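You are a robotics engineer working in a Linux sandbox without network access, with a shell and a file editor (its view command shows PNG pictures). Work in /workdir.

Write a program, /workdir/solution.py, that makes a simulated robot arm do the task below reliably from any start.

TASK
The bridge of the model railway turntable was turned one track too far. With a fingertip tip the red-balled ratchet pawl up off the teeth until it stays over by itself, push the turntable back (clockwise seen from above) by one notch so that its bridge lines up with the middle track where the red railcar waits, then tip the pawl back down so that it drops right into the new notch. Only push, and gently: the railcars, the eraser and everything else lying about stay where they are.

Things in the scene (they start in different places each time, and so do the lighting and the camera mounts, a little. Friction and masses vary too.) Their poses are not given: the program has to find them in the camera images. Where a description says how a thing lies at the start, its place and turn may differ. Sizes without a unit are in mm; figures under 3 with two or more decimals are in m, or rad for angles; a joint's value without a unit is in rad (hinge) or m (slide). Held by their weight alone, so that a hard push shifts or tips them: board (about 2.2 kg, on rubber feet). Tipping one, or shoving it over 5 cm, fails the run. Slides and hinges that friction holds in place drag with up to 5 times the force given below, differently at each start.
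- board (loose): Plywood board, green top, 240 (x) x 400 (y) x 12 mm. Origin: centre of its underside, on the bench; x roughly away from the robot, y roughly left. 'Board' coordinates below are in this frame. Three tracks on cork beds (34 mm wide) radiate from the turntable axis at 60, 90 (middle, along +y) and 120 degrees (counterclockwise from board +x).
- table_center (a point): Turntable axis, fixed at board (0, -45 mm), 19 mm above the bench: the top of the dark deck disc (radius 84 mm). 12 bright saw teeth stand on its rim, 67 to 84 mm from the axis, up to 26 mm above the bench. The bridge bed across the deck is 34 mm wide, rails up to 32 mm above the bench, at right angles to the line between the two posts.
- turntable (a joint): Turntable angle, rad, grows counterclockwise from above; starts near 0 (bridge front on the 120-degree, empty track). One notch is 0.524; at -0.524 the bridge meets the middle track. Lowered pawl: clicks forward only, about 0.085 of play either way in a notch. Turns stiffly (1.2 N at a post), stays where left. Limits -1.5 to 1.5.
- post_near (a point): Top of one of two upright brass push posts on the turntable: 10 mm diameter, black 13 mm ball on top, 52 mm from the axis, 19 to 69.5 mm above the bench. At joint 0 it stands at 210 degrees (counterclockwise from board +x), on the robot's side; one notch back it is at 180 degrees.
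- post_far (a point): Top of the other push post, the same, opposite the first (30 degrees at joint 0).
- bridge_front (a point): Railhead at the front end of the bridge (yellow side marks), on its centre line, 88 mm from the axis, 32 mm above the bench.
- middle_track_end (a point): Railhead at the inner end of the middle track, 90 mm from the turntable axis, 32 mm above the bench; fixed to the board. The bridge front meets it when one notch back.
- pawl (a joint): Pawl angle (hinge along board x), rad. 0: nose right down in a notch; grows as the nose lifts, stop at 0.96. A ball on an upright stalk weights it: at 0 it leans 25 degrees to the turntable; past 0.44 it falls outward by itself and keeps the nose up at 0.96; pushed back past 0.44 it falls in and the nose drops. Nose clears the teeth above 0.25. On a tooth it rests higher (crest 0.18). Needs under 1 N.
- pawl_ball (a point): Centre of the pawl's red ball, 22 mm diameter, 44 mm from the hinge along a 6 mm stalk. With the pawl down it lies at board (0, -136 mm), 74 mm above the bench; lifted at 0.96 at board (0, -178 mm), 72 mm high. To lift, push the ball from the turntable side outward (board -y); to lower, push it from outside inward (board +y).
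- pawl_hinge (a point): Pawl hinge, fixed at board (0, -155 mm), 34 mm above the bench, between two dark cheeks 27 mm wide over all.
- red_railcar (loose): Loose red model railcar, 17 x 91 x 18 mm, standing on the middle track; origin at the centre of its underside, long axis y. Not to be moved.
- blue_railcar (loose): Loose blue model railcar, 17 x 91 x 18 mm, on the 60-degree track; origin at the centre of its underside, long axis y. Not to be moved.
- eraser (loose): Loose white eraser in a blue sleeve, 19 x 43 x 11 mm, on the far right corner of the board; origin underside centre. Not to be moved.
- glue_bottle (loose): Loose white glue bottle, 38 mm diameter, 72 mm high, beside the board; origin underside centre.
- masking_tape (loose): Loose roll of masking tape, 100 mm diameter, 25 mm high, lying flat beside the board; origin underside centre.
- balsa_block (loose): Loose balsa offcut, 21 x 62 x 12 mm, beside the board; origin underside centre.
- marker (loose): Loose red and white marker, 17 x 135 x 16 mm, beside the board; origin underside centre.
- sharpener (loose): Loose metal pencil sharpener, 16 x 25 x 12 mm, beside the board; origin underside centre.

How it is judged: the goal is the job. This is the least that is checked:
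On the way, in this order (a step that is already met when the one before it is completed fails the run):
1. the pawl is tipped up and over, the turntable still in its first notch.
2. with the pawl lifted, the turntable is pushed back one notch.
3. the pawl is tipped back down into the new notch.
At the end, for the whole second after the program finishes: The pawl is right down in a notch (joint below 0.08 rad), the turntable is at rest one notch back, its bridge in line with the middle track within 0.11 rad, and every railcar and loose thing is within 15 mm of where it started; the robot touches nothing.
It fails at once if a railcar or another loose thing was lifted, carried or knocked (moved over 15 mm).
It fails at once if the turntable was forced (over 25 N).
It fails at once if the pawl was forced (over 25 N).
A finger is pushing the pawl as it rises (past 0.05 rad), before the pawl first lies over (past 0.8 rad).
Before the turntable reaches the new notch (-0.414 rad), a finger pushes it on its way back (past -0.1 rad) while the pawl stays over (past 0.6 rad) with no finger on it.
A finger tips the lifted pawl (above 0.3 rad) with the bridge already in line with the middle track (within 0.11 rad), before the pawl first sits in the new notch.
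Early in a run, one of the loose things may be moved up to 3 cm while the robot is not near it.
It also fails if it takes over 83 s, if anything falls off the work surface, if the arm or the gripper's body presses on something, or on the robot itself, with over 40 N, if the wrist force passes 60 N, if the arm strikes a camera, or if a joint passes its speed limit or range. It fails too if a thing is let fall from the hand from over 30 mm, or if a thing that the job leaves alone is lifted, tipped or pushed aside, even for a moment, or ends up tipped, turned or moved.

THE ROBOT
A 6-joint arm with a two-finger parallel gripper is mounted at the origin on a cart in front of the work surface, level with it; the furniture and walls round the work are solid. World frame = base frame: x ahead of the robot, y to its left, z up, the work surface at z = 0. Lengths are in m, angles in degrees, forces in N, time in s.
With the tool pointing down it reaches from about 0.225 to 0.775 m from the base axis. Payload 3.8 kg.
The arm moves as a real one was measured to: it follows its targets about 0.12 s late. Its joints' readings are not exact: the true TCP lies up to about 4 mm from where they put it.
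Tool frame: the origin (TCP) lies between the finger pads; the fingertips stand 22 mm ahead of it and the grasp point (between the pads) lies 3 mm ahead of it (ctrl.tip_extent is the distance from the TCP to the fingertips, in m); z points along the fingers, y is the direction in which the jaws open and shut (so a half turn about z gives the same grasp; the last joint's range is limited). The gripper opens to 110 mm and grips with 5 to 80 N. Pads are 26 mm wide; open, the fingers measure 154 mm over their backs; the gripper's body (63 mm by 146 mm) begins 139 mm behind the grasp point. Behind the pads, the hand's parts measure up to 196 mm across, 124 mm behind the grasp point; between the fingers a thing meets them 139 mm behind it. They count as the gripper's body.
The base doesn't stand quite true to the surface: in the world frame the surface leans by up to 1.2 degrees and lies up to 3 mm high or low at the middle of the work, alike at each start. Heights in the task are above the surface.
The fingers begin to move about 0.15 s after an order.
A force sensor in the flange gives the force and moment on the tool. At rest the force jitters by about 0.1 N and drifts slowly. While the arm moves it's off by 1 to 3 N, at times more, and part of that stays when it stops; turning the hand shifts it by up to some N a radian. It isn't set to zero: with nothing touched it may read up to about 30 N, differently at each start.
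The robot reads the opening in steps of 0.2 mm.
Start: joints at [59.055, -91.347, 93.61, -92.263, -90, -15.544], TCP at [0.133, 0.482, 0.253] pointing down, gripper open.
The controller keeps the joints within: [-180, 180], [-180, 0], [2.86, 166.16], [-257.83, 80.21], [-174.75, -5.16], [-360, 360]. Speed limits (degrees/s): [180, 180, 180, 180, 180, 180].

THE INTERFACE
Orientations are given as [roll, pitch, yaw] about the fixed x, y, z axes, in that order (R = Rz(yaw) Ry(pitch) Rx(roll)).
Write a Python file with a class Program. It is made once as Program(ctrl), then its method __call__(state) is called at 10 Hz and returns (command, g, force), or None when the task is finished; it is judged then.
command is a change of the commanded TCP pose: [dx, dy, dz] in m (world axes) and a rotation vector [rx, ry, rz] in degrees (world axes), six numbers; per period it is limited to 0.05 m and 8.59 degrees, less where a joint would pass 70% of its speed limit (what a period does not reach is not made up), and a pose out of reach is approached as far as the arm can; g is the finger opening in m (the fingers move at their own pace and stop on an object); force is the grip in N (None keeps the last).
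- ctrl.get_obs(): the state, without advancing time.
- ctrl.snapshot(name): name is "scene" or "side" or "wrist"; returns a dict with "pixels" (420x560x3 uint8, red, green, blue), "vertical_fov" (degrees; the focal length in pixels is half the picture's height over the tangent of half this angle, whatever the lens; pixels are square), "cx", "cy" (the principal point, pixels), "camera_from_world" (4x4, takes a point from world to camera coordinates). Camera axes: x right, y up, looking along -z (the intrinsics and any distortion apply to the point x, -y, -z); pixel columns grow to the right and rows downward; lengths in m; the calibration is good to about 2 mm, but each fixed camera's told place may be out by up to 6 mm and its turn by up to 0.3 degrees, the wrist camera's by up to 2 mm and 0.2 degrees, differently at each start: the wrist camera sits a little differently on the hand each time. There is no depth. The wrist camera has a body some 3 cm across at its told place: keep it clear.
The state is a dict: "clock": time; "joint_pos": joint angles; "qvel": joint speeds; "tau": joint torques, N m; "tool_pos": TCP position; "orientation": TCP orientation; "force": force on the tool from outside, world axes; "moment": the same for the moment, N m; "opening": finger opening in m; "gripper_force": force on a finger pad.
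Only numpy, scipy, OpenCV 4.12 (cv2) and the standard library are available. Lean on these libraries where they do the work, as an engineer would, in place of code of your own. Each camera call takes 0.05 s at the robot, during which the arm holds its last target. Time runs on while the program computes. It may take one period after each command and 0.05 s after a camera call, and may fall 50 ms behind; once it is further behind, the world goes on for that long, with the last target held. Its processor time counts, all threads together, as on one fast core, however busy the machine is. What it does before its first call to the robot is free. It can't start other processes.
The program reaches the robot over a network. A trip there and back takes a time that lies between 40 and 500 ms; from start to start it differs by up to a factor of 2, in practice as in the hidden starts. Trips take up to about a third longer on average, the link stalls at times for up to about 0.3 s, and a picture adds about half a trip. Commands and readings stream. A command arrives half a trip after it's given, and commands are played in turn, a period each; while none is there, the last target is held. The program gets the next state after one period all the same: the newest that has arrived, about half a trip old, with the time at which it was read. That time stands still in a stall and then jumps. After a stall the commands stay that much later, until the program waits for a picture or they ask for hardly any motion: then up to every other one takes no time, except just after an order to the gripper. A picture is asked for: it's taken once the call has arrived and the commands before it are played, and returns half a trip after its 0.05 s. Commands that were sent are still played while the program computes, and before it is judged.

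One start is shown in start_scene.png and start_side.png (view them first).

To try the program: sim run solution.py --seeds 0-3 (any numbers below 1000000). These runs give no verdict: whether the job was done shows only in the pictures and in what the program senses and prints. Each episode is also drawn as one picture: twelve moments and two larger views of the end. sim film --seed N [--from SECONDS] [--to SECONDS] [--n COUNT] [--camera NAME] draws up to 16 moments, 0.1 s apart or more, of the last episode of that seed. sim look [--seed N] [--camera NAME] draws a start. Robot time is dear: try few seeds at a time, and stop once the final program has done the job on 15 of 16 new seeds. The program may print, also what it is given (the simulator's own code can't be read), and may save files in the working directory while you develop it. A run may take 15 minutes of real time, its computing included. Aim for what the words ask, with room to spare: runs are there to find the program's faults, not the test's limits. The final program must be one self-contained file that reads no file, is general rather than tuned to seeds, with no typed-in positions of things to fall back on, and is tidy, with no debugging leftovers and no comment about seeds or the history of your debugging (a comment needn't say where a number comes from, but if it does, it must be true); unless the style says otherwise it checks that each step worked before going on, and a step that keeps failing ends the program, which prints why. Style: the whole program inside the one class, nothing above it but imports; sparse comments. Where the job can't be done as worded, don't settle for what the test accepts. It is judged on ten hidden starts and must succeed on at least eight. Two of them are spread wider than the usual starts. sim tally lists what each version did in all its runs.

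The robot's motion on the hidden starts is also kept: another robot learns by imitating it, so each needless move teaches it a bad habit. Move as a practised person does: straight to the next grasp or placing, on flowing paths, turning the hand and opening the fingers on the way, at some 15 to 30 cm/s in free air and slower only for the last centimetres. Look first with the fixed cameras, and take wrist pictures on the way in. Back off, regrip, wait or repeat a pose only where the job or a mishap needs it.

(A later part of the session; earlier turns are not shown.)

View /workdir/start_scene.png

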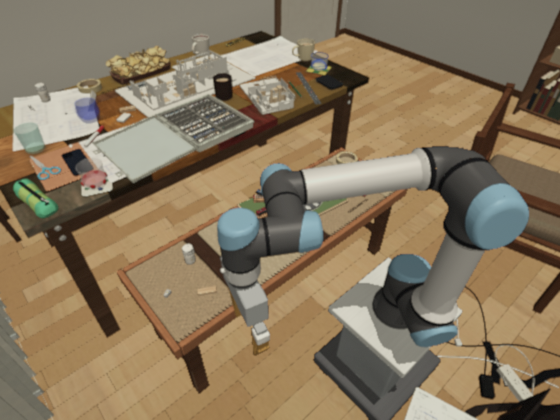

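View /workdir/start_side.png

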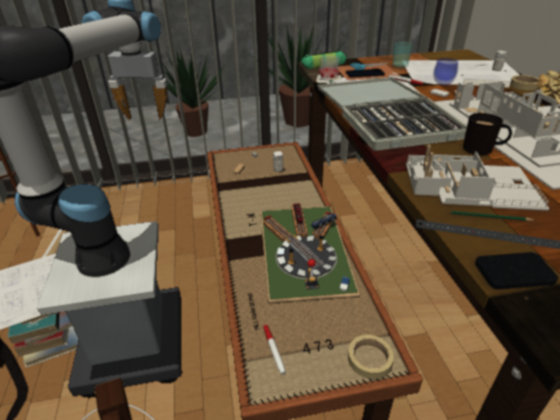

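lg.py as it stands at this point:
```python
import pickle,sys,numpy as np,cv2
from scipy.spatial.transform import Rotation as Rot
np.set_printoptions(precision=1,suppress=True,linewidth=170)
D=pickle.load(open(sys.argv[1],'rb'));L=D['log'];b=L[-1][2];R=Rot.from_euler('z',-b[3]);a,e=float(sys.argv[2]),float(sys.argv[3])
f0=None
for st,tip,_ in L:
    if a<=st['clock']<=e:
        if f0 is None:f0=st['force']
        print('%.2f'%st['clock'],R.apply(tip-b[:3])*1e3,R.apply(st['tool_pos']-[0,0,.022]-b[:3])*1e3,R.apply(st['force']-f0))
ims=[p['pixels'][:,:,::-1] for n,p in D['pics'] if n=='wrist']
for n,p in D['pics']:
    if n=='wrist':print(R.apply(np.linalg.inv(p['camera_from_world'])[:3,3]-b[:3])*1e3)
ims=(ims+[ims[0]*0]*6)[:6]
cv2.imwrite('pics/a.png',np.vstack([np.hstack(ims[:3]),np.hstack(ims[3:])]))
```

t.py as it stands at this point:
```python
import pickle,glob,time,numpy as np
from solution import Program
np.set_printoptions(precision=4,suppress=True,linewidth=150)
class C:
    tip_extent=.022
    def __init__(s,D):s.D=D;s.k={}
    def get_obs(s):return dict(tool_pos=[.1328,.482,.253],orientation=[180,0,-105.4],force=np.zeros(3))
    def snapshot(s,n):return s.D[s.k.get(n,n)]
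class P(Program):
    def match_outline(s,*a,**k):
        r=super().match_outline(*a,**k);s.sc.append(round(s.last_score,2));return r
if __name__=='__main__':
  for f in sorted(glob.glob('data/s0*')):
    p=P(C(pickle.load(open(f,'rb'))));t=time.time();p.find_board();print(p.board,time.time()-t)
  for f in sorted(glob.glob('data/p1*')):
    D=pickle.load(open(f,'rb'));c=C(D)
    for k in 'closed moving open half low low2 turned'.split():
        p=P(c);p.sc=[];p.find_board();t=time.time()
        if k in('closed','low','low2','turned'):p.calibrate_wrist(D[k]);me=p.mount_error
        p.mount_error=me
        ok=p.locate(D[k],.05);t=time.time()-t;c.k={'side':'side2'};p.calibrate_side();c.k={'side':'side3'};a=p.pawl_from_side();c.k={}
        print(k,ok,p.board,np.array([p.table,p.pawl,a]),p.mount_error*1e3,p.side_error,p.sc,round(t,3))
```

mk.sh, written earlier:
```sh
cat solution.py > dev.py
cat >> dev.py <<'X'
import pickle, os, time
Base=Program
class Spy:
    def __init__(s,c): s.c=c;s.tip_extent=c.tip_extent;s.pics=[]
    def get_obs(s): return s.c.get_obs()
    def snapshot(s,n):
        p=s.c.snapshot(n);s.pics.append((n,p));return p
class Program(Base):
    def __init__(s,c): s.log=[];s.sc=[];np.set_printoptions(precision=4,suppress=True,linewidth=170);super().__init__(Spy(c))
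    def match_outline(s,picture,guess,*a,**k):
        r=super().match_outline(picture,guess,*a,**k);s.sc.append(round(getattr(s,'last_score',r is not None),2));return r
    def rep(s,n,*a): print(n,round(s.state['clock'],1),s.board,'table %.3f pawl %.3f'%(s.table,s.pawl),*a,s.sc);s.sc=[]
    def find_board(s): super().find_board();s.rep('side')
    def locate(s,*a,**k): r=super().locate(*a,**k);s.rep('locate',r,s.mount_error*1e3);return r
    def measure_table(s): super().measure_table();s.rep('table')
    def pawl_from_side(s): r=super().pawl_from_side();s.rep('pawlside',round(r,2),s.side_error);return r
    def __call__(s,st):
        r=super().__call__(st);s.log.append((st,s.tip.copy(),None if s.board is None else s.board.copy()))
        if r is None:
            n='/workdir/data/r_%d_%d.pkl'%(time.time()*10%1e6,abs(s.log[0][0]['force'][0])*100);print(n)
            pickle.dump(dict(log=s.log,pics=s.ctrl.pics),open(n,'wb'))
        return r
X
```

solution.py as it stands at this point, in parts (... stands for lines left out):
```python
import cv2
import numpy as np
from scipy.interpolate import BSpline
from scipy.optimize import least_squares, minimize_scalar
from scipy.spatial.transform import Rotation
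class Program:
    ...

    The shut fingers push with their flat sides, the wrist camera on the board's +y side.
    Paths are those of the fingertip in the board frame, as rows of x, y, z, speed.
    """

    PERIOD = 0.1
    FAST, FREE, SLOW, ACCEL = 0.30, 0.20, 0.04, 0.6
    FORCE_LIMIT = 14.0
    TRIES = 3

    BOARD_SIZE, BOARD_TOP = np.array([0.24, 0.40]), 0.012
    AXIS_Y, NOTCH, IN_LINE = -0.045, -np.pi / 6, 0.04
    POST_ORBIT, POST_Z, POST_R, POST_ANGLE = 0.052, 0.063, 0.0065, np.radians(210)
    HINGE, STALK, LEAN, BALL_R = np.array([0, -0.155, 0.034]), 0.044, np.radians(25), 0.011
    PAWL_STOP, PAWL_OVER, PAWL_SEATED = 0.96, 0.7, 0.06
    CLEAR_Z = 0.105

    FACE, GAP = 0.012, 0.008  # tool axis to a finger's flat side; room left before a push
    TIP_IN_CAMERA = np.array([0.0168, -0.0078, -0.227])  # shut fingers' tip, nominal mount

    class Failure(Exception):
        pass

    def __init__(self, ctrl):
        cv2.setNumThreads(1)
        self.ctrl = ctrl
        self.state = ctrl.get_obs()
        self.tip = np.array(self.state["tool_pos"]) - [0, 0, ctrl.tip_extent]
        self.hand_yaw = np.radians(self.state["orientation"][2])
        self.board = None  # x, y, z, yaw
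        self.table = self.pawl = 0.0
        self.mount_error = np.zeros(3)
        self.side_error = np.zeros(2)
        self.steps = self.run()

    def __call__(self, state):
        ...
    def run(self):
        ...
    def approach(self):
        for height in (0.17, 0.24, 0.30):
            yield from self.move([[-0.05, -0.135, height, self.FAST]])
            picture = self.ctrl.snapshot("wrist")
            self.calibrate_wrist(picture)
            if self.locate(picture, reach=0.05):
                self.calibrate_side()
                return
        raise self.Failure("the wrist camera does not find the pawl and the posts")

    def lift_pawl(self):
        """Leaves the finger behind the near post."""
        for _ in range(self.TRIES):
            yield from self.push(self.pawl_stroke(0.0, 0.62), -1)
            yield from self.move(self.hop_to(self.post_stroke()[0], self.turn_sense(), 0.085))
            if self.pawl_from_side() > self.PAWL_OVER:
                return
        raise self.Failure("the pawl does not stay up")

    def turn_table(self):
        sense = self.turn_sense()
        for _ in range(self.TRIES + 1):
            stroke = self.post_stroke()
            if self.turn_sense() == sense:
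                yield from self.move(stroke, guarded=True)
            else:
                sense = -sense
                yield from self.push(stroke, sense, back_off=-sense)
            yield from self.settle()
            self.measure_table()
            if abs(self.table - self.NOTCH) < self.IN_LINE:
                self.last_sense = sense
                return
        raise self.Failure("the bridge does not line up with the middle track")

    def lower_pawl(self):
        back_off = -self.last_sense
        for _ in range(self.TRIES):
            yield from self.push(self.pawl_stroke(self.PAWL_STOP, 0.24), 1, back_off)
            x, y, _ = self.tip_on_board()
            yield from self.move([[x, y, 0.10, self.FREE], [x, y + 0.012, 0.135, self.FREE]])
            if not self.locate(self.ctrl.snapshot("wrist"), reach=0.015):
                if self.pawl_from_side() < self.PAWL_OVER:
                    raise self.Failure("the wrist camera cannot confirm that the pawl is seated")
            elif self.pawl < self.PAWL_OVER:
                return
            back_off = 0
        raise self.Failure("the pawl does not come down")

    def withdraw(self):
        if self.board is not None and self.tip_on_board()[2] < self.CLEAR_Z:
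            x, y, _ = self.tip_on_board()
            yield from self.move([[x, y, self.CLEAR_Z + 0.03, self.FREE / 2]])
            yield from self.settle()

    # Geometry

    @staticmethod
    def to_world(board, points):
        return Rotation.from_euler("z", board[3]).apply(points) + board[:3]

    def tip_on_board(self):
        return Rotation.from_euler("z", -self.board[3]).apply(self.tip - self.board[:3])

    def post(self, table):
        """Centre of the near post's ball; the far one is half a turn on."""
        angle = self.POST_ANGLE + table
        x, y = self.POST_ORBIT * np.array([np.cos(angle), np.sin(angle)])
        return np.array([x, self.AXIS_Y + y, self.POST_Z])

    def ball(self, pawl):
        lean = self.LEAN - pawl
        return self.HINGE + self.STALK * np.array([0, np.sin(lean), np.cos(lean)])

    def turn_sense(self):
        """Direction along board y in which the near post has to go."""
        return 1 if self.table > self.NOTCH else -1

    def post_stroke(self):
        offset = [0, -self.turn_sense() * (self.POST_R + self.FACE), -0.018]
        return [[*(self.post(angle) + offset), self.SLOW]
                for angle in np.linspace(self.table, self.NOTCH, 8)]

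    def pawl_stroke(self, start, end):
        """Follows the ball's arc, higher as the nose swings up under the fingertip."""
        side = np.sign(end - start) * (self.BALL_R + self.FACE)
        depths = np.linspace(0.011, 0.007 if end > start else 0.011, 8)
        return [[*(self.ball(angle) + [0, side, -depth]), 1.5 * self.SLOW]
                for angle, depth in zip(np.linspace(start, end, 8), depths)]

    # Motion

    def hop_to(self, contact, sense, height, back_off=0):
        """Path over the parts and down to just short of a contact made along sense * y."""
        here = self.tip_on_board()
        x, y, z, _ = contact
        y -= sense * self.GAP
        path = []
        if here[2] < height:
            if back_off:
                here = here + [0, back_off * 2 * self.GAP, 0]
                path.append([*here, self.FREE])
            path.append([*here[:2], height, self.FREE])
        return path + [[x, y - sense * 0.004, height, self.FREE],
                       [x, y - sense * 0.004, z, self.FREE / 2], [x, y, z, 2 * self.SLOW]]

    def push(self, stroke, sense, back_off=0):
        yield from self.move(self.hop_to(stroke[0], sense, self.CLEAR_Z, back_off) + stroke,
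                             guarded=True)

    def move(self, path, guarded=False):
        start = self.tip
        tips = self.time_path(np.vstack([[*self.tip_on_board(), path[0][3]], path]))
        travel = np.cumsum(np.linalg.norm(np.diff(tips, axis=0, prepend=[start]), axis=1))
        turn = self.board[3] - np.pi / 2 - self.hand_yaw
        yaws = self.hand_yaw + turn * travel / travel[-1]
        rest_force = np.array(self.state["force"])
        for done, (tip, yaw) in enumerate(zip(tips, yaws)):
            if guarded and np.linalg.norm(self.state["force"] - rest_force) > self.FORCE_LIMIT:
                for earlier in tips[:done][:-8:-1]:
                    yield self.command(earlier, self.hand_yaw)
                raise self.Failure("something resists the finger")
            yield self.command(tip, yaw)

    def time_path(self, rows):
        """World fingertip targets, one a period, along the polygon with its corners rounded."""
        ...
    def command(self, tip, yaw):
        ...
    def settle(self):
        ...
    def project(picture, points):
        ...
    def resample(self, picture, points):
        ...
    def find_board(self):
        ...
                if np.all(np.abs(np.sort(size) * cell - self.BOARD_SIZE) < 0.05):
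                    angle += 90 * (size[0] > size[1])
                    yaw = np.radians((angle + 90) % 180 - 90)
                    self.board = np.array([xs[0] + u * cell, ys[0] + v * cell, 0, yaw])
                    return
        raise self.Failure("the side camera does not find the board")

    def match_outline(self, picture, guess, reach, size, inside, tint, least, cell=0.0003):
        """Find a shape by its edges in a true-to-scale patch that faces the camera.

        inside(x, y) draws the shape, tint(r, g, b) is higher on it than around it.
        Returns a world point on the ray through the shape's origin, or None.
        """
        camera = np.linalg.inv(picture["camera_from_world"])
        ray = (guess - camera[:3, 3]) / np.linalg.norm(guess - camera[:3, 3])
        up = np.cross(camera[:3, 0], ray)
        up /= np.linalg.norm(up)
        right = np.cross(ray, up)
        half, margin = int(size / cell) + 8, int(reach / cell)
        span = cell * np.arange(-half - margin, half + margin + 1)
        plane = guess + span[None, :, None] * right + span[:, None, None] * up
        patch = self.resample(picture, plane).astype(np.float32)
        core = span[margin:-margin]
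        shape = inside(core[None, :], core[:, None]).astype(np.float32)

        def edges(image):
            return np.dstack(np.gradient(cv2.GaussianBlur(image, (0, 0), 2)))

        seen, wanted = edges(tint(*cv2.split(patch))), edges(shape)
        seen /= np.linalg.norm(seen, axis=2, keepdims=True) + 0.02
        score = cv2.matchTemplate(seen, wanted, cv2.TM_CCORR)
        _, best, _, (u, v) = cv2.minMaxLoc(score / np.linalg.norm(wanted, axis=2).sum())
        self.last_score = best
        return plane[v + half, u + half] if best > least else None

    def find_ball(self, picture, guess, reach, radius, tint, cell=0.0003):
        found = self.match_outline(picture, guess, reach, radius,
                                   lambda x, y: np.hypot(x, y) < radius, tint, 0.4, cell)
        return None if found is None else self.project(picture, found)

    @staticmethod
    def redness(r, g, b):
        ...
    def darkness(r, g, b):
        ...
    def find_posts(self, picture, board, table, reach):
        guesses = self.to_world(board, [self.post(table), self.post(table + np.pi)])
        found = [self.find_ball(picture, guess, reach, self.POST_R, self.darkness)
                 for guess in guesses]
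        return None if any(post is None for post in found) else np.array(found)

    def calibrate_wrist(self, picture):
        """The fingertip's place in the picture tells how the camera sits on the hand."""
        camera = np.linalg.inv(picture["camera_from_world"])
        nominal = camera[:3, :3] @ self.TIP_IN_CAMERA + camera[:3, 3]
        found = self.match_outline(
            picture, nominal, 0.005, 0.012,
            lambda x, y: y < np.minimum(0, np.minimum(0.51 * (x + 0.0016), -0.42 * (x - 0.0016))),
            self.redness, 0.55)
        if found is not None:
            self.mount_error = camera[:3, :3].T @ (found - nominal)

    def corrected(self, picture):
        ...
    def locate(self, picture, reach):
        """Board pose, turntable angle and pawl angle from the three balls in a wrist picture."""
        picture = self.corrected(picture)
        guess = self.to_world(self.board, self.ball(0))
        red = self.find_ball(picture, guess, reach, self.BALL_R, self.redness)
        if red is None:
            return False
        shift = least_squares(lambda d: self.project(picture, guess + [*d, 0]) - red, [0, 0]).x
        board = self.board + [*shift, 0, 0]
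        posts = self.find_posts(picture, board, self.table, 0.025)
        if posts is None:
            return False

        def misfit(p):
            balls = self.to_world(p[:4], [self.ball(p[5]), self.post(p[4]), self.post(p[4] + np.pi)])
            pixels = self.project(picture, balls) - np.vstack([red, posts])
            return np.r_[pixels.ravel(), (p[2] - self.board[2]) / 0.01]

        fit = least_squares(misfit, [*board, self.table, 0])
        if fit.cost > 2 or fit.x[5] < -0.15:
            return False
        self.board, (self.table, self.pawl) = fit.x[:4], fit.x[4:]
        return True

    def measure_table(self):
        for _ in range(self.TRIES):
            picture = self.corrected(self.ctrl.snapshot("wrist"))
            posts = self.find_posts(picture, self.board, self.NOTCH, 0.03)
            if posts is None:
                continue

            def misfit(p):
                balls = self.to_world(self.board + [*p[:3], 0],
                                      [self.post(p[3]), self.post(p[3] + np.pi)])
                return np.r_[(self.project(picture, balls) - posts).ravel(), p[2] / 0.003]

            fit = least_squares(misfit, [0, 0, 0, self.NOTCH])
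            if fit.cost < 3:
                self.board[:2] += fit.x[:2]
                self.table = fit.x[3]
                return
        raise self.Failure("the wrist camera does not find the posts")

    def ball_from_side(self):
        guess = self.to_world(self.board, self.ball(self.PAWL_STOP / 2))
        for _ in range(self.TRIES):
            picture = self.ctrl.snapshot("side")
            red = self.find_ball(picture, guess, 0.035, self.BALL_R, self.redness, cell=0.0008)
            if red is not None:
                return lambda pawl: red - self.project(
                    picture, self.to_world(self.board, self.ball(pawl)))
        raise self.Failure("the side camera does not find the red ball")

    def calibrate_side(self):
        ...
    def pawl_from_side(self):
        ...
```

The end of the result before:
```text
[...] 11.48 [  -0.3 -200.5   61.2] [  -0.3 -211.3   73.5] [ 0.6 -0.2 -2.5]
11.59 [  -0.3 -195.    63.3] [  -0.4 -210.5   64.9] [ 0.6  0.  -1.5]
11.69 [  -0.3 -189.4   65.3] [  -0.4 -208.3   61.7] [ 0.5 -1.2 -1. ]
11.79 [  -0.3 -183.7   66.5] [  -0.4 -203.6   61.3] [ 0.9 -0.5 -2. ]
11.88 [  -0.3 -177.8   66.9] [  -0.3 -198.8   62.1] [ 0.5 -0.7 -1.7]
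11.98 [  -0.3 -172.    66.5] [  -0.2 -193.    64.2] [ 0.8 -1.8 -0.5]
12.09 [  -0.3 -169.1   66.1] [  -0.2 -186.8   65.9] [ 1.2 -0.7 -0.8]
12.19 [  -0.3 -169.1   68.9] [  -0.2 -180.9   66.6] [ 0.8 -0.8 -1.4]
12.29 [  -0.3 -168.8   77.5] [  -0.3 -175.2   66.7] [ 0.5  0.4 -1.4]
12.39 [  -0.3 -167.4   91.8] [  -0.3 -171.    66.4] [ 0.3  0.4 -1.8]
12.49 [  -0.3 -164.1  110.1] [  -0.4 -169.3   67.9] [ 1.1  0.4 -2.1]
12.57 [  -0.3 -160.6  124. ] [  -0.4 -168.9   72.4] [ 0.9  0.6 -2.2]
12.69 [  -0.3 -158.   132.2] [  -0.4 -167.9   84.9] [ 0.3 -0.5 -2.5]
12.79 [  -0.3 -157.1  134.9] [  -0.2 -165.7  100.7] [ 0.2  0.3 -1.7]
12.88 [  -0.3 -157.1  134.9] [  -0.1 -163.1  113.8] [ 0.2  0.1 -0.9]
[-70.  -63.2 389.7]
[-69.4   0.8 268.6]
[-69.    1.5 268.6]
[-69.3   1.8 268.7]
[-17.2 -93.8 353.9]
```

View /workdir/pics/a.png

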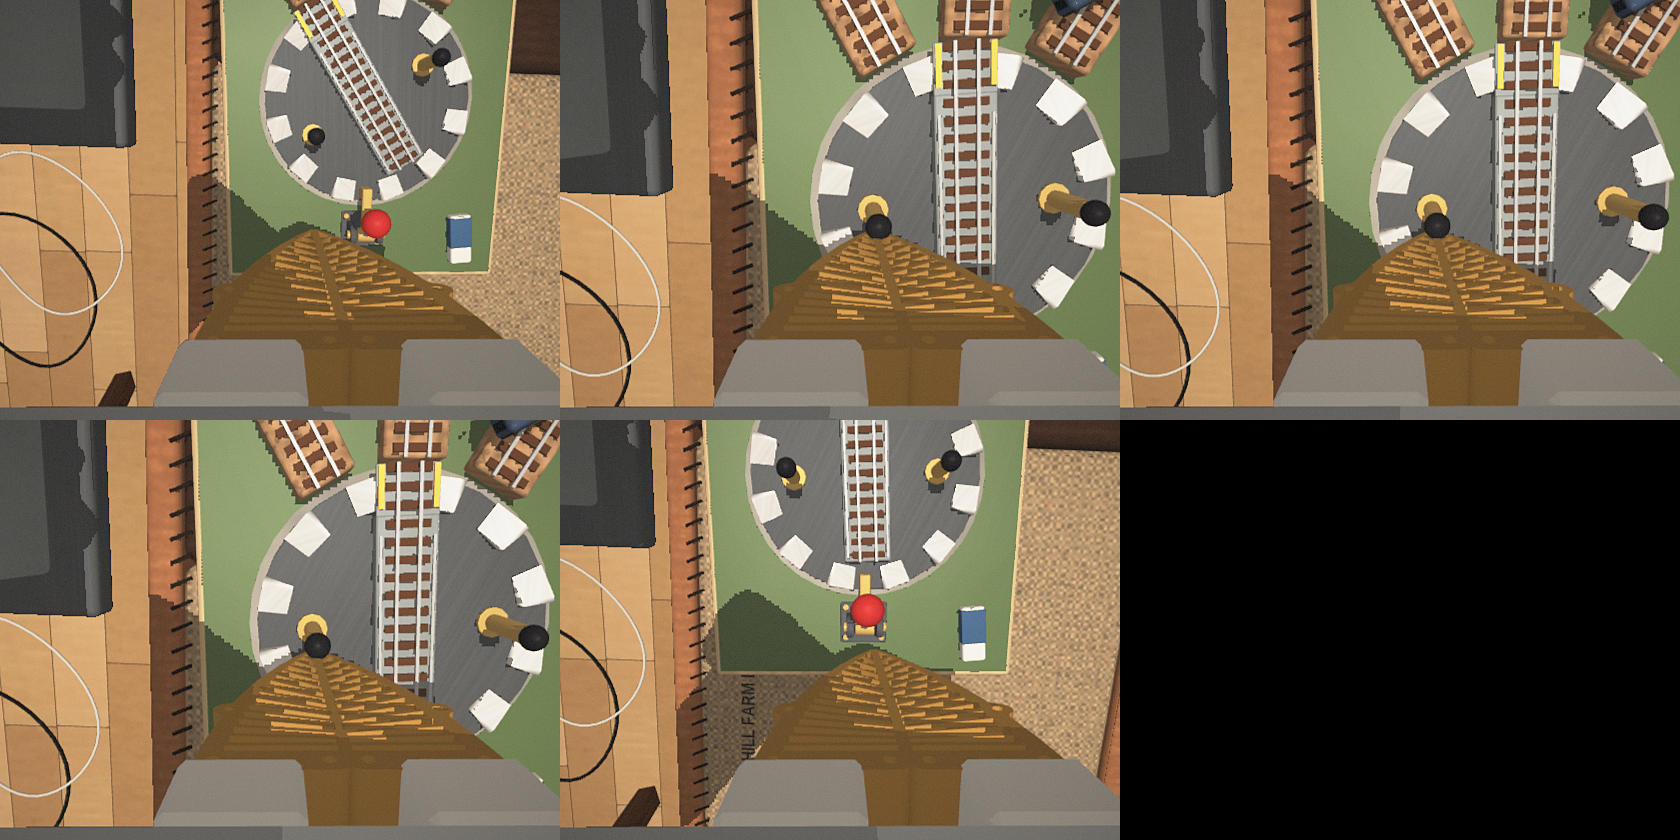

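```bash
cd /workdir; python3 - <<'E'
s=open('solution.py').read()
def rep(a,b):
    global s
    assert s.count(a)==1,a
    s=s.replace(a,b)
def between(a,b,new):
    global s
    i,j=s.index(a),s.index(b);s=s[:i]+new+s[j:]
rep("FORCE_LIMIT = 14.0","FORCE_LIMIT = 18.0")
rep("    FACE, GAP = 0.012, 0.008  # tool axis to a finger's flat side; room left before a push\n",
"""    FRONT, BACK = 0.010, 0.016  # tool axis to the fingers' camera side and to their other side
    GAP, GIVE = 0.008, 0.0013  # room left before a push; travel lost in pushing a post
""")
rep("        self.side_error = np.zeros(2)\n","        self.side_error = np.zeros(2)\n        self.rest_force = np.array(self.state[\"force\"])\n")
rep("0.0, 20.0","0.0, 10.0")
between("    def lift_pawl","    def withdraw",'''    def lift_pawl(self):
        """Leaves the finger behind the post that is to be pushed."""
        for attempt in range(self.TRIES):
            if attempt:
                yield from self.withdraw()
                yield from self.approach()
            yield from self.push(self.pawl_stroke(0.0, 0.62), sense=-1)
            yield from self.move(self.hop_to(self.post_stroke()[0], height=0.085))
            if self.pawl_from_side() > self.PAWL_OVER:
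                return
        raise self.Failure("the pawl does not stay up")

    def turn_table(self):
        path = self.post_stroke()
        for _ in range(self.TRIES + 1):
            before = self.table - self.NOTCH
            yield from self.move(path, guarded=True)
            yield from self.settle()
            self.measure_table()
            miss = self.table - self.NOTCH
            if abs(miss) < self.IN_LINE:
                return
            if miss * before > 0:
                path = [[*(self.tip_on_board() + [0, abs(miss) * self.POST_ORBIT, 0]), self.SLOW]]
            else:
                path = self.hop_to(self.post_stroke()[0], back_off=True) + self.post_stroke()
        raise self.Failure("the bridge does not line up with the middle track")

    def lower_pawl(self):
        for _ in range(self.TRIES):
            yield from self.push(self.pawl_stroke(self.PAWL_STOP, 0.22), back_off=True)
            x, y, _ = self.tip_on_board()
            yield from self.move([[x, y, 0.10, self.FREE], [x, y + 0.012, 0.135, self.FREE]])
            for _ in range(self.TRIES):
                if self.locate(self.ctrl.snapshot("wrist"), reach=0.015):
                    return
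            if self.pawl_from_side() < self.PAWL_OVER:
                raise self.Failure("the wrist camera cannot confirm that the pawl is seated")
        raise self.Failure("the pawl does not come down")

''')
between("    def withdraw","    # Geometry",'''    def withdraw(self):
        if self.board is not None and self.tip_on_board()[2] < self.CLEAR_Z:
            x, y, z = self.tip_on_board() - [0, self.GAP / 2, 0]
            yield from self.move([[x, y, z, self.SLOW], [x, y, self.CLEAR_Z + 0.02, self.FREE]])

''')
between("    def turn_sense","    def move(",'''    def post_stroke(self):
        """Always along +y: the near post turns the table back, the far one undoes an overshoot."""
        which = 0 if self.table > self.NOTCH else np.pi
        offset = [0, self.GIVE - self.POST_R - self.FRONT, -0.018]
        return [[*(self.post(angle + which) + offset), self.SLOW]
                for angle in np.linspace(self.table, self.NOTCH, 8)]

    def pawl_stroke(self, start, end):
        """Follows the ball's arc; in lifting, the tip also rises clear of the pawl's nose."""
        lifting = end > start
        side = self.BALL_R + self.BACK if lifting else -self.BALL_R - self.FRONT
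        depths = np.linspace(0.011, 0.007 if lifting else 0.011, 8)
        return [[*(self.ball(angle) + [0, side, -depth]), 1.5 * self.SLOW]
                for angle, depth in zip(np.linspace(start, end, 8), depths)]

    # Motion

    def hop_to(self, contact, sense=1, height=CLEAR_Z, back_off=False):
        """Path over the parts and down to just short of a contact made along sense * y."""
        here = self.tip_on_board()
        path = []
        if here[2] < height:
            if back_off:
                here = here - [0, 2 * self.GAP, 0]
                path.append([*here, self.FREE])
            path.append([*here[:2], height, self.FREE])
        x, y, z, _ = contact
        far, near = y - 1.5 * sense * self.GAP, y - sense * self.GAP
        return path + [[x, far, height, self.FREE], [x, far, z, self.FREE / 2],
                       [x, near, z, 2 * self.SLOW]]

    def push(self, stroke, sense=1, back_off=False):
        yield from self.move(self.hop_to(stroke[0], sense, back_off=back_off) + stroke, guarded=True)

''')
rep("        rest_force = np.array(self.state[\"force\"])\n        for done","        for done")
rep("- rest_force)","- self.rest_force)")
rep("            yield self.command(tip, yaw)\n","            yield self.command(tip, yaw)\n        if not guarded:\n            self.rest_force = np.array(self.state[\"force\"])\n")
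rep("tint, least, cell","tint, cell");rep("best > least","best > 0.55");rep("tint, 0.4, cell","tint, cell");rep("self.redness, 0.55)","self.redness)")
rep("        self.last_score = best\n","")
open('solution.py','w').write(s)
E
sed -i '1s/.*/sed "s|^        return plane\\[v|        self.last_score = best\\n\&|" solution.py > dev.py/' mk.sh; sh mk.sh; grep -n last_score dev.py; sim run dev.py --seeds 1-4
```

```text
282:        self.last_score = best
390:        r=super().match_outline(picture,guess,*a,**k);s.sc.append(round(getattr(s,'last_score',r is not None),2));return r
seed 1: ran (12.14 s)
  peaks (forces smoothed over 0.04 s; joint_speed as a share of its limit): {'wrist_N': 11.13, 'joint_speed': 0.29}
  printed:
    side 0.0 [0.5291 0.1767 0.     0.0208] table 0.000 pawl 0.000 []
    locate 2.6 [0.5236 0.1794 0.0058 0.0229] table -0.016 pawl -0.000 True [-1.4959 -0.6034 -0.09  ] [0.71, 0.85, 0.72, 0.74]
    pawlside 5.7 [0.5236 0.1794 0.0058 0.0229] table -0.016 pawl -0.000 0.96 [1.8368 1.8746] [0.87, 0.86]
    table 7.1 [0.5238 0.1807 0.0058 0.0229] table -0.509 pawl -0.000 [0.72, 0.75]
    locate 10.6 [0.5238 0.1801 0.0058 0.0229] table -0.509 pawl 0.000 True [-1.4959 -0.6034 -0.09  ] [0.83, 0.72, 0.73]
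    Done: turntable -0.509 rad, pawl 0.000 rad.
    /workdir/data/r_169987_142.pkl
seed 2: ran (12.85 s)
  peaks (forces smoothed over 0.04 s; joint_speed as a share of its limit): {'wrist_N': 9.29, 'joint_speed': 0.27}
  printed:
    side 0.0 [ 0.5632  0.0008  0.     -0.2111] table 0.000 pawl 0.000 []
    locate 3.1 [ 0.5579 -0.0111  0.004  -0.2135] table 0.018 pawl -0.002 True [ 0.2992 -0.8987  0.053 ] [0.76, 0.86, 0.8, 0.82]
    pawlside 6.3 [ 0.5579 -0.0111  0.004  -0.2135] table 0.018 pawl -0.002 1.0 [ 0.5167 -1.2825] [0.85, 0.79]
    table 7.7 [ 0.5574 -0.0104  0.004  -0.2135] table -0.518 pawl -0.002 [0.78, 0.82]
    locate 11.2 [ 0.5579 -0.0105  0.0049 -0.2152] table -0.513 pawl -0.003 True [ 0.2992 -0.8987  0.053 ] [0.86, 0.81, 0.81]
    Done: turntable -0.513 rad, pawl -0.003 rad.
    /workdir/data/r_170083_40.pkl
seed 3: ran (13.71 s)
  peaks (forces smoothed over 0.04 s; joint_speed as a share of its limit): {'wrist_N': 7.93, 'joint_speed': 0.34}
  printed:
    side 0.0 [ 0.5461 -0.099   0.      0.2573] table 0.000 pawl 0.000 []
    locate 3.5 [ 0.5428 -0.0948  0.0047  0.2528] table -0.040 pawl 0.007 True [-0.2992  0.2991 -0.0324] [0.71, 0.87, 0.79, 0.8]
    pawlside 7.0 [ 0.5428 -0.0948  0.0047  0.2528] table -0.040 pawl 0.007 0.92 [1.0305 2.4787] [0.82, 0.87]
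    table 8.4 [ 0.5427 -0.0944  0.0047  0.2528] table -0.526 pawl 0.007 [0.75, 0.81]
    locate 12.0 [ 0.543  -0.0947  0.0056  0.251 ] table -0.525 pawl 0.001 True [-0.2992  0.2991 -0.0324] [0.87, 0.81, 0.8]
    Done: turntable -0.525 rad, pawl 0.001 rad.
    /workdir/data/r_170028_482.pkl
seed 4: ran (12.72 s)
  peaks (forces smoothed over 0.04 s; joint_speed as a share of its limit): {'wrist_N': 5.52, 'joint_speed': 0.26}
  printed:
    side 0.0 [ 0.5582  0.0975  0.     -0.2268] table 0.000 pawl 0.000 []
    locate 2.8 [ 0.5579  0.0943  0.0041 -0.226 ] table 0.015 pawl -0.002 True [-0.2992  1.1985 -0.0633] [0.73, 0.84, 0.77, 0.76]
    pawlside 6.1 [ 0.5579  0.0943  0.0041 -0.226 ] table 0.015 pawl -0.002 0.92 [-0.5276  1.4808] [0.81, 0.85]
    table 7.7 [ 0.558   0.095   0.0041 -0.226 ] table -0.526 pawl -0.002 [0.73, 0.79]
    locate 11.1 [ 0.5579  0.0946  0.004  -0.2259] table -0.529 pawl -0.003 True [-0.2992  1.1985 -0.0633] [0.84, 0.8, 0.76]
    Done: turntable -0.529 rad, pawl -0.003 rad.
    /workdir/data/r_170024_1216.pkl
seed 1 drawn, picture: /workdir/pics/film_14_1.png
seed 2 drawn, picture: /workdir/pics/film_14_2.png
seed 3 drawn, picture: /workdir/pics/film_14_3.png
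seed 4 drawn, picture: /workdir/pics/film_14_4.png
4 run
```

```bash
cd /workdir; sim film --seed 3 --from 4.6 --to 12.6 --n 16 --camera wrist; python3 lg.py data/r_169987_142.pkl 3.7 11
```

View /workdir/pics/film_14_3.png

```text
picture: /workdir/pics/part_0_3.png
3.70 [ -0.3 -98.2  76.3] [ -14.2 -110.9  119.1] [0. 0. 0.]
3.78 [ -0.3 -98.8  66.5] [  -8.  -105.2  107.3] [0.8 1.3 0.9]
3.88 [  -0.3 -100.    62.9] [  -3.  -100.7   94.7] [0.6 0.5 1.1]
4.00 [  -0.3 -104.7   62.9] [ -0.7 -98.6  80.7] [-0.   1.   0.1]
4.10 [  -0.3 -111.2   63.6] [ -0.4 -98.7  70.5] [-0.1  0.7 -0.4]
4.20 [  -0.3 -116.4   66.2] [ -0.5 -99.9  64.9] [-0.   0.3  0.3]
4.29 [  -0.3 -122.    68.3] [  -0.4 -103.    63.3] [-0.   1.3  0.9]
4.40 [  -0.3 -127.8   69.6] [  -0.4 -108.9   63.5] [-0.1  0.5  1. ]
4.50 [  -0.3 -133.7   70.2] [  -0.3 -114.4   65.3] [0.5 1.7 2. ]
4.58 [  -0.3 -136.7   70.3] [  -0.2 -118.5   67. ] [1.  1.3 1.8]
4.70 [  -0.5 -136.5   73.1] [  -0.2 -125.7   69.1] [0.2 0.4 0.7]
4.80 [  -3.6 -133.9   79.4] [  -0.2 -131.4   69.9] [0.5 0.6 1.4]
4.89 [ -11.7 -127.    83.7] [  -0.3 -135.    70.3] [ 0.3 -0.1  0.7]
4.98 [ -24.7 -116.    85. ] [  -0.6 -136.2   71.9] [ 0.  -1.   0.6]
5.10 [ -36.3 -106.1   82.5] [  -3.1 -134.3   77.2] [1.3 0.2 0.7]
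5.19 [ -42.9 -100.5   76.6] [  -8.7 -129.5   81.5] [ 1.3 -0.9  2.1]
5.30 [-45.6 -98.2  67.5] [ -20.1 -119.7   84.1] [-0.  -0.4  2. ]
5.40 [-45.7 -97.8  54.9] [ -31.5 -110.    82.9] [-0.6  0.   1.4]
5.47 [-45.7 -96.1  46.7] [ -38.  -104.4   79.8] [-0.6  0.8  1.3]
5.59 [-45.7 -94.1  45. ] [-43.6 -99.6  71.1] [-0.5  1.3  1.5]
5.69 [-45.7 -91.8  45. ] [-45.2 -98.1  60.4] [-0.2 -0.   0.4]
6.03 [-45.9 -88.1  45. ] [-45.8 -94.2  45.1] [-0.5  0.3  0.8]
6.12 [-46.6 -84.5  45. ] [-45.8 -93.9  45. ] [-0.3  0.2  1. ]
6.22 [-48.1 -81.1  45. ] [-45.8 -92.2  45. ] [-0.4  0.3  1.4]
6.33 [-49.4 -77.7  45. ] [-46.  -88.7  45. ] [-0.3  0.3  0.5]
6.42 [-50.5 -74.2  45. ] [-46.5 -85.8  45. ] [ 0.1 -5.9  1. ]
6.53 [-51.3 -70.6  45. ] [-48.  -82.6  44.9] [-1.9 -7.5  1.7]
6.62 [-51.9 -66.9  45. ] [-49.3 -79.7  44.9] [-3.7 -7.1  1.8]
6.72 [-52.2 -63.2  45. ] [-50.5 -76.6  44.8] [-5.7 -8.2  2.7]
6.83 [-52.3 -60.9  45. ] [-51.5 -72.8  44.8] [-1.7 -0.1  0.8]
6.92 [-52.3 -60.9  45. ] [-52.  -69.3  44.8] [-4.7 -6.   0.6]
7.03 [-52.3 -60.9  45. ] [-52.6 -65.4  44.7] [-5.3 -6.   1.5]
7.12 [-52.3 -63.8  45.3] [-52.6 -62.6  44.8] [-3.  -5.5  0.8]
7.45 [-52.3 -70.5  49.1] [-52.7 -61.5  44.7] [-3.4 -5.4  0.3]
7.56 [-52.3 -75.4  59.5] [-52.7 -61.8  44.8] [-3.1 -3.6  0.1]
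7.66 [-52.3 -76.9  74.3] [-52.5 -64.   45.6] [-0.3  0.4  0.8]
7.76 [-51.4 -79.2  85.1] [-52.4 -69.2  49.3] [ 0.3 -0.5  1. ]
7.84 [-48.3 -87.   93.8] [-52.4 -73.3  56.4] [-0.5  0.9  0.1]
7.96 [ -42.5 -101.6  100.5] [-52.  -76.5  71.2] [0.8 0.7 1.5]
8.06 [ -35.4 -119.7  103.8] [-51.  -79.5  82.6] [-1.1  2.6  1.1]
8.16 [ -28.2 -138.   104.9] [-48.4 -86.1  91.6] [0.6 1.6 0.7]
8.26 [ -21.  -156.3  104.8] [-43.5 -98.3  98.3] [-0.8  0.6  1.2]
8.36 [ -13.8 -174.4  103.4] [ -37.2 -114.3  102.5] [-0.7  0.4  1.1]
8.46 [  -7.1 -191.5   99.9] [ -30.4 -131.5  104.4] [-0.1  0.7  1.1]
8.55 [  -2.3 -203.6   94.1] [ -23.9 -148.   104.8] [-0.3  1.1  1.4]
8.65 [  -0.2 -208.8   86.9] [ -16.8 -166.1  103.8] [-0.2  0.4  1.1]
8.76 [  -0.  -209.3   77. ] [  -9.4 -184.8  100.9] [ 0.9 -0.3  1.1]
8.86 [  -0.  -208.9   66.2] [  -4.2 -198.3   96. ] [ 0.3 -1.3  1.9]
8.96 [  -0.  -207.7   61.3] [  -1.2 -206.1   89.2] [-0.3 -0.2  1.1]
9.06 [  -0.  -204.2   61.1] [  -0.2 -208.7   80.3] [ 1.  -0.3  1.2]
9.16 [  -0.  -197.5   61.4] [  -0.1 -208.8   70.3] [0.2 0.  1. ]
9.25 [  -0.  -192.    63.7] [  -0.2 -208.    64.1] [0.6 0.3 0.4]
9.36 [  -0.  -186.4   65.5] [  -0.1 -205.    61.6] [-0.1 -0.8  0.9]
9.46 [  -0.  -180.6   66.6] [  -0.1 -199.7   61.5] [0.2 0.3 0. ]
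9.56 [  -0.  -174.7   66.9] [  -0.  -194.2   63. ] [ 0.4 -0.5  1.8]
9.64 [  -0.  -168.8   66.4] [   0.1 -189.5   64.6] [-0.1 -0.9  1.2]
9.75 [  -0.  -165.9   66. ] [   0.  -183.2   66.1] [-0.2 -0.1  2.1]
9.85 [  -0.  -165.9   68.8] [   0.1 -177.4   66.7] [-0.1 -0.3  1.4]
9.95 [  -0.  -165.6   77.5] [   0.  -171.6   66.6] [0.  0.2 0.4]
10.06 [  -0.  -164.2   91.8] [  -0.1 -167.4   66.3] [0.5 0.8 0.7]
10.16 [  -0.  -161.   110.1] [  -0.1 -166.1   68.4] [ 0.2 -0.3  0.4]
10.26 [  -0.  -157.4  124. ] [  -0.2 -165.6   75.1] [ 0.6 -0.1  0.4]
10.36 [  -0.  -154.9  132.3] [  -0.1 -164.5   87.2] [ 0.9 -0.2  0.1]
10.45 [  -0.  -153.9  135. ] [   0.1 -162.3  102.1] [0.3 0.4 2.4]
10.56 [  -0.  -153.9  135. ] [   0.3 -158.8  118.4] [ 0.1 -0.4  0.8]
[-64.9 -69.1 388.4]
[-69.4   3.6 268.4]
[-16.9 -90.6 353.9]
```

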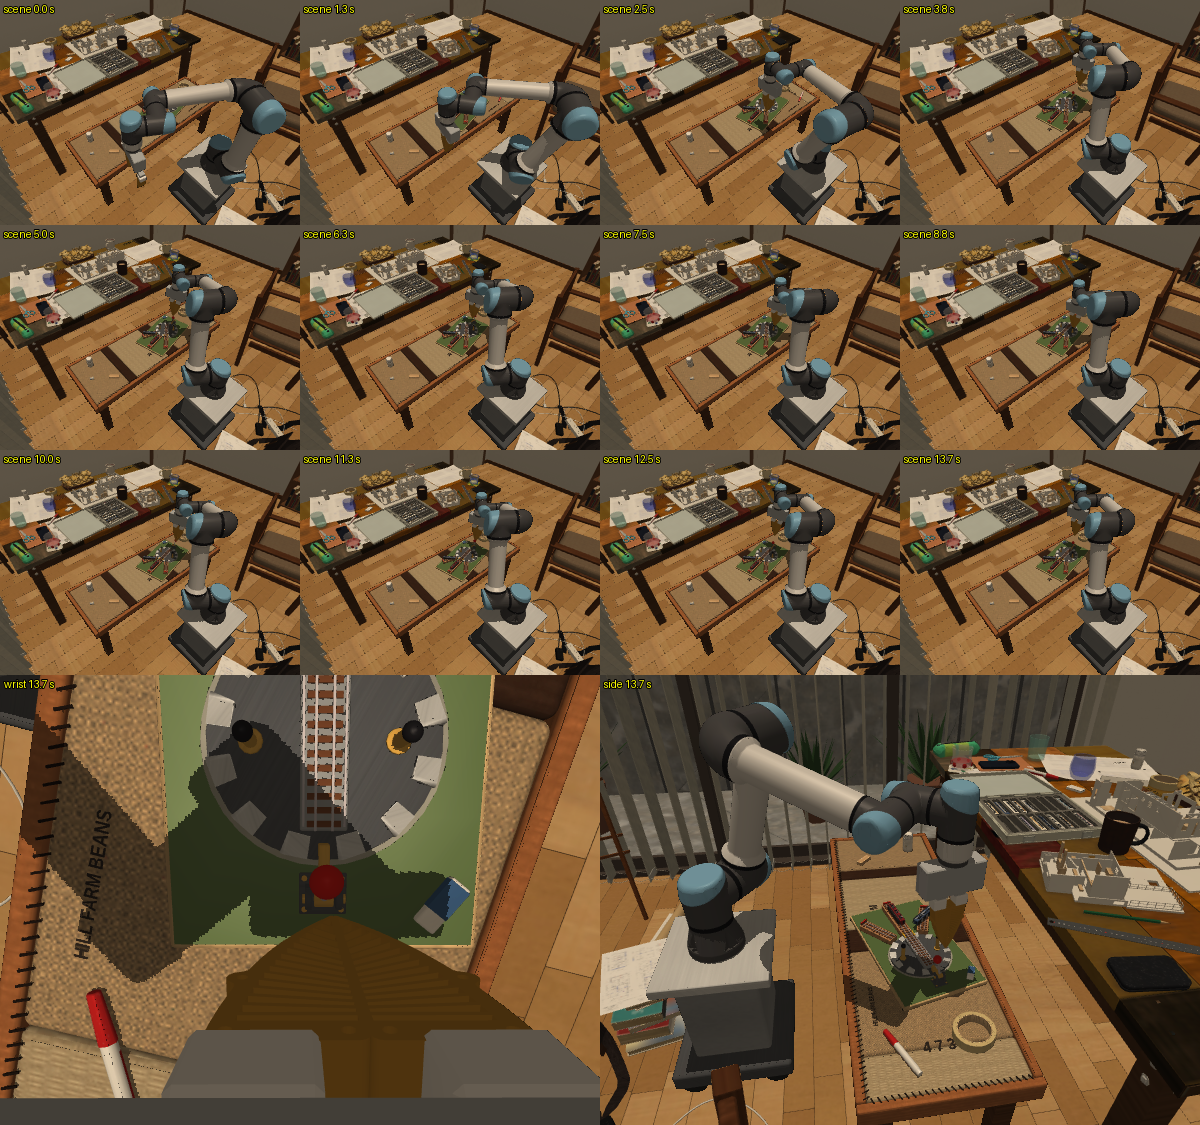

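View /workdir/pics/part_0_3.png

```bash
cd /workdir; python3 - <<'E'
s=open('solution.py').read()
def rep(a,b):
    global s
    assert s.count(a)==1,a
    s=s.replace(a,b)
rep('''        offset = [0, self.GIVE - self.POST_R - self.FRONT, -0.018]
        return [[*(self.post(angle + which) + offset), self.SLOW]
                for angle in np.linspace(self.table, self.NOTCH, 8)]
''','''        stroke = []
        for angle in np.linspace(self.table, self.NOTCH, 8):
            roll = self.POST_R * (angle - self.NOTCH)  # so that the ball rolls and does not rub
            offset = [roll, self.GIVE - self.POST_R - self.FRONT, -0.018]
            stroke.append([*(self.post(angle + which) + offset), self.SLOW])
        return stroke
''')
rep("0.0, 0.62","0.0, 0.68")
open('solution.py','w').write(s)
E
sh mk.sh
cp dev.py fault.py; cat >> fault.py <<'E'
Dev=Program
class Program(Dev):
    n=0;m=0;l=0
    def find_board(s):
        super().find_board();s.mode=int(abs(s.state['force'][0])*100)%2;s.mode=MODE;s.board[:2]+=[(0,.03),(0.0,-.03)][s.mode]
    def pawl_stroke(s,a,b):
        if s.mode==0 and b>a and not s.n: s.n=1;b=.15
        if s.mode==1 and b<a and not s.l: s.l=1;b=.8
        return super().pawl_stroke(a,b)
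    def turn_table(s):
        s.GIVE=[.007,-.004][s.mode]; yield from super().turn_table()
    def measure_table(s):
        s.GIVE=Base.GIVE;super().measure_table()
E
sed 's/MODE/0/' fault.py > f0.py; sed 's/MODE/1/' fault.py > f1.py; sim run f0.py --seeds 5; sim run f1.py --seeds 1
```

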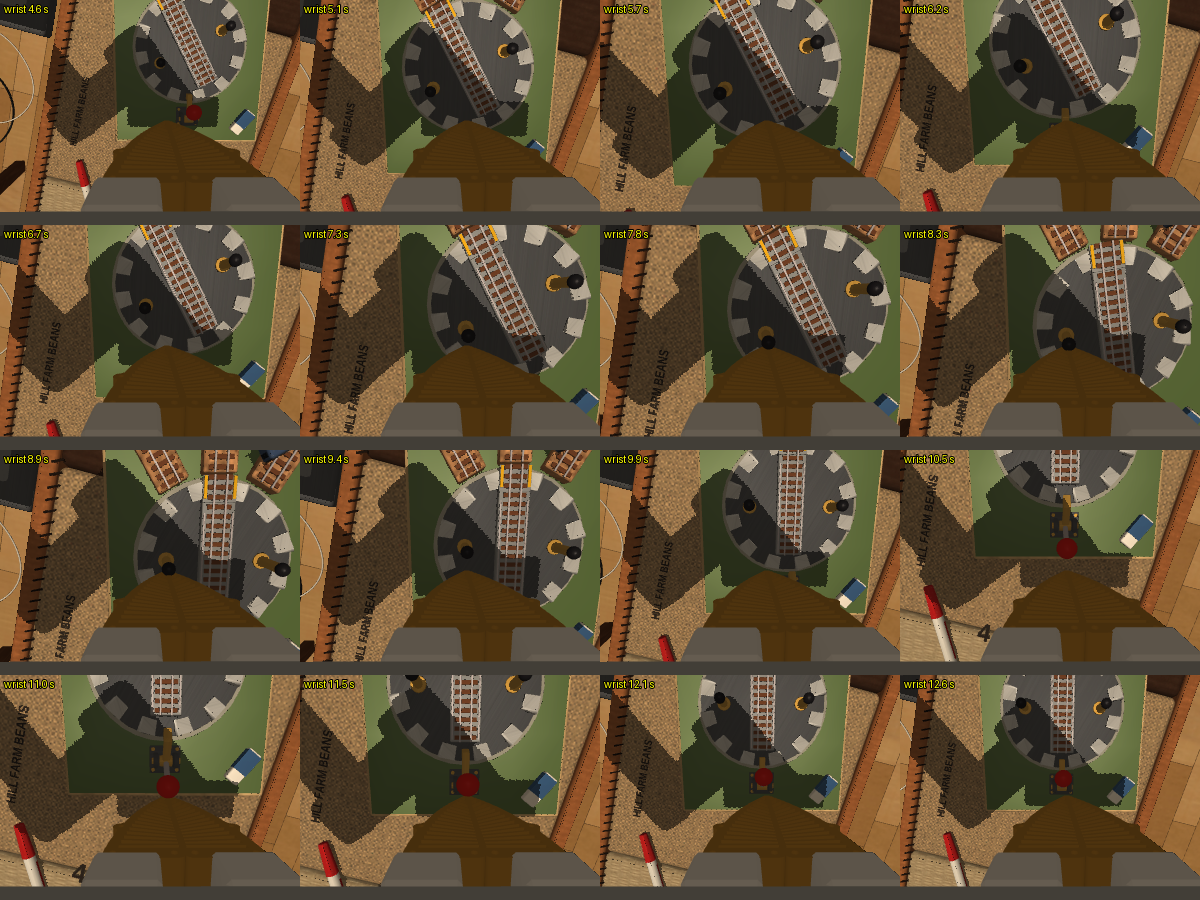

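```text
seed 5: ran (22.59 s)
  peaks (forces smoothed over 0.04 s; joint_speed as a share of its limit): {'wrist_N': 6.83, 'joint_speed': 0.3}
  printed:
    side 0.0 [0.4962 0.1661 0.     0.0655] table 0.000 pawl 0.000 []
    locate 2.5 [0.4962 0.1961 0.     0.0655] table 0.000 pawl 0.000 False [ 0.5984  2.1003 -0.0279] [0.69, 0.29]
    locate 3.5 [0.4962 0.1961 0.     0.0655] table 0.000 pawl 0.000 False [ 0.      1.7989 -0.0618] [0.71, 0.38]
    locate 4.5 [0.4976 0.1575 0.0042 0.0618] table -0.046 pawl -0.003 True [ 0.      1.7989 -0.0618] [0.54, 0.81, 0.81, 0.8]
    pawlside 8.1 [0.4976 0.1575 0.0042 0.0618] table -0.046 pawl -0.003 0.05 [-1.1549 -0.737 ] [0.86, 0.87]
    locate 10.1 [0.4977 0.1578 0.0043 0.0585] table -0.043 pawl -0.000 True [ 0.2992  1.7997 -0.0397] [0.73, 0.87, 0.77, 0.81]
    pawlside 13.5 [0.4977 0.1578 0.0043 0.0585] table -0.043 pawl -0.000 0.99 [-0.6621 -0.74  ] [0.87, 0.85]
    table 15.0 [0.4971 0.1581 0.0043 0.0585] table -0.651 pawl -0.000 [0.78, 0.82]
    table 17.5 [0.4973 0.1583 0.0043 0.0585] table -0.521 pawl -0.000 [0.82, 0.77]
    locate 21.0 [0.4976 0.1582 0.0043 0.0583] table -0.512 pawl 0.003 True [ 0.2992  1.7997 -0.0397] [0.86, 0.79, 0.8]
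    Done: turntable -0.512 rad, pawl 0.003 rad.
    /workdir/data/r_171368_218.pkl
seed 5 drawn, picture: /workdir/pics/film_15_5.png
1 run
seed 1: ran (15.96 s)
  peaks (forces smoothed over 0.04 s; joint_speed as a share of its limit): {'wrist_N': 7.79, 'joint_speed': 0.29}
  printed:
    side 0.0 [0.5291 0.1767 0.     0.0208] table 0.000 pawl 0.000 []
    locate 2.7 [0.5235 0.1791 0.0055 0.0261] table -0.022 pawl -0.001 True [-1.4959 -0.3036 -0.1003] [0.7, 0.83, 0.72, 0.6]
    pawlside 6.0 [0.5235 0.1791 0.0055 0.0261] table -0.022 pawl -0.001 0.96 [1.6023 1.617 ] [0.87, 0.86]
    table 7.3 [0.5235 0.1797 0.0055 0.0261] table -0.409 pawl -0.001 [0.71, 0.75]
    table 8.1 [0.5234 0.1799 0.0055 0.0261] table -0.526 pawl -0.001 [0.72, 0.75]
    locate 11.2 [0.5234 0.1799 0.0055 0.0261] table -0.526 pawl -0.001 False [-1.4959 -0.3036 -0.1003] [0.28]
    locate 11.2 [0.5234 0.1799 0.0055 0.0261] table -0.526 pawl -0.001 False [-1.4959 -0.3036 -0.1003] [0.28]
    locate 11.2 [0.5234 0.1799 0.0055 0.0261] table -0.526 pawl -0.001 False [-1.4959 -0.3036 -0.1003] [0.29]
    pawlside 11.2 [0.5234 0.1799 0.0055 0.0261] table -0.526 pawl -0.001 1.01 [1.6023 1.617 ] [0.87]
    locate 14.4 [0.5236 0.1794 0.0055 0.0227] table -0.520 pawl 0.003 True [-1.4959 -0.3036 -0.1003] [0.84, 0.72, 0.73]
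    Done: turntable -0.520 rad, pawl 0.003 rad.
    /workdir/data/r_171898_142.pkl
seed 1 drawn, picture: /workdir/pics/film_16_1.png
1 run
```

```bash
cd /workdir; python3 - <<'E'
s=open('solution.py').read()
def rep(a,b):
    global s
    assert s.count(a)==1,a
    s=s.replace(a,b)
def between(a,b,new):
    global s
    i,j=s.index(a),s.index(b);s=s[:i]+new+s[j:]
rep('''        for height in (0.17, 0.24, 0.30):
            yield from self.move([[-0.05, -0.135, height, self.FAST]])
''','''        for lookout in self.LOOKOUTS:
            yield from self.move([[*lookout, self.FAST]])
''')
rep("    CLEAR_Z = 0.105\n","    CLEAR_Z = 0.105\n    LOOKOUTS = (-0.05, -0.135, 0.17), (-0.05, -0.15, 0.28), (-0.02, -0.17, 0.33)\n")
rep('''            self.measure_table()
            miss''','''            at_post = self.measure_table()
            if not at_post:
                yield from self.withdraw()
                if not self.measure_table():
                    raise self.Failure("the wrist camera does not find the posts")
            miss''')
rep("if miss * before > 0:","if at_post and miss * before > 0:")
rep('''            for _ in range(self.TRIES):
                if self.locate(self.ctrl.snapshot("wrist"), reach=0.015):
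                    return
            if self.pawl_from_side() < self.PAWL_OVER:
                raise self.Failure("the wrist camera cannot confirm that the pawl is seated")
''','''            if self.locate(self.ctrl.snapshot("wrist"), reach=0.015):
                return
            if self.pawl_from_side() < self.PAWL_OVER:
                yield from self.approach()
                return
''')
between("    def measure_table","    def ball_from_side",'''    def measure_table(self):
        """Turntable angle from the two posts alone, for when the hand hides the pawl."""
        picture = self.corrected(self.ctrl.snapshot("wrist"))
        posts = self.find_posts(picture, self.board, self.NOTCH, 0.03)
        if posts is None:
            return False

        def misfit(p):
            balls = self.to_world(self.board + [*p[:3], 0], self.posts(p[3]))
            return np.r_[(self.project(picture, balls) - posts).ravel(), p[2] / 0.003]

        fit = least_squares(misfit, [0, 0, 0, self.NOTCH])
        if fit.cost > 3:
            return False
        self.board[:2] += fit.x[:2]
        self.table = fit.x[3]
        return True

''')
between("    def post(self","    def ball(self",'''    def posts(self, table):
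        """Centres of the balls on the near and the far post."""
        angle = self.POST_ANGLE + table
        arm = self.POST_ORBIT * np.array([np.cos(angle), np.sin(angle), 0])
        return np.array([0, self.AXIS_Y, self.POST_Z]) + [arm, -arm]

''')
rep("else np.pi\n","else 1\n");rep("self.post(angle + which)","self.posts(angle)[which]")
rep("[self.post(table), self.post(table + np.pi)]","self.posts(table)")
rep("self.post(p[4]), self.post(p[4] + np.pi)]","*self.posts(p[4])]")
rep('''    def ball_from_side(self):
''','''    def ball_from_side(self):
        """Returns a function of the pawl angle: the red ball's seen minus its expected pixel."""
''')
open('solution.py','w').write(s)
E
sed -i "s/super().measure_table();s.rep('table')/r=super().measure_table();s.rep('table',r);return r/" mk.sh; sh mk.sh
cat > stress.py <<'E'
import pickle,glob,numpy as np
from dev import Base
from t import C
np.set_printoptions(precision=3,suppress=True,linewidth=170)
class P(Base):
    def match_outline(s,*a,**k):
        r=super().match_outline(*a,**k);s.sc.append(s.last_score);return r
rng=np.random.default_rng(0)
class Seq(C):
    def snapshot(s,n):
        p=dict(s.D.pop(0)[1]);p['pixels']=np.clip(p['pixels']*s.g+rng.normal(0,2.5,(420,560,3)),0,255).astype(np.uint8);return p
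for f in sorted(glob.glob('data/r_1700*')+glob.glob('data/r_1699*')):
  for g in ([1,1,1],[.5,.5,.5],[1.4,1.4,1.4],[1.1,1,.85],[.88,1,1.15],[.92,1.05,.9]):
    c=Seq(pickle.load(open(f,'rb'))['pics']);c.g=np.array(g);p=P(c);p.sc=[]
    try:
        p.find_board();b=p.board.copy();w=c.snapshot('');p.calibrate_wrist(w);a=p.locate(w,.05);p.calibrate_side();pw=p.pawl_from_side();m=p.measure_table();t=p.table;e=p.locate(c.snapshot(''),.015)
        print(g,b-p.board,a,m,e,np.array([pw,t,p.table,p.pawl,min(p.sc)]))
    except p.Failure as e:print(g,e)
E
python3 stress.py
```

```text
[1, 1, 1] [ 0.005 -0.003 -0.006 -0.002] True True True [ 0.964 -0.509 -0.509  0.     0.708]
[0.5, 0.5, 0.5] [ 0.006 -0.002 -0.006 -0.024] True True True [ 0.965 -0.509 -0.507  0.001  0.692]
[1.4, 1.4, 1.4] [ 0.005 -0.003 -0.006 -0.002] True True True [ 0.964 -0.509 -0.506 -0.004  0.723]
[1.1, 1, 0.85] [ 0.006 -0.004 -0.006 -0.024] True True True [ 0.964 -0.512 -0.509 -0.004  0.713]
[0.88, 1, 1.15] [ 0.006 -0.003 -0.006 -0.005] True True True [ 0.965 -0.509 -0.507 -0.003  0.717]
Traceback (most recent call last):
  File "/workdir/stress.py", line 16, in <module>
    p.find_board();b=p.board.copy();w=c.snapshot('');p.calibrate_wrist(w);a=p.locate(w,.05);p.calibrate_side();pw=p.pawl_from_side();m=p.measure_table();t=p.table;e=p.locate(c.snapshot(''),.015)
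                                                                                                                  ~~~~~~~~~~~~~~~~^^
  File "/workdir/dev.py", line 385, in pawl_from_side
    miss = self.ball_from_side()
  File "/workdir/dev.py", line 374, in ball_from_side
    picture = self.ctrl.snapshot("side")
  File "/workdir/stress.py", line 11, in snapshot
    p=dict(s.D.pop(0)[1]);p['pixels']=np.clip(p['pixels']*s.g+rng.normal(0,2.5,(420,560,3)),0,255).astype(np.uint8);return p
           ~~~~~~~^^^
IndexError: pop from empty list
```

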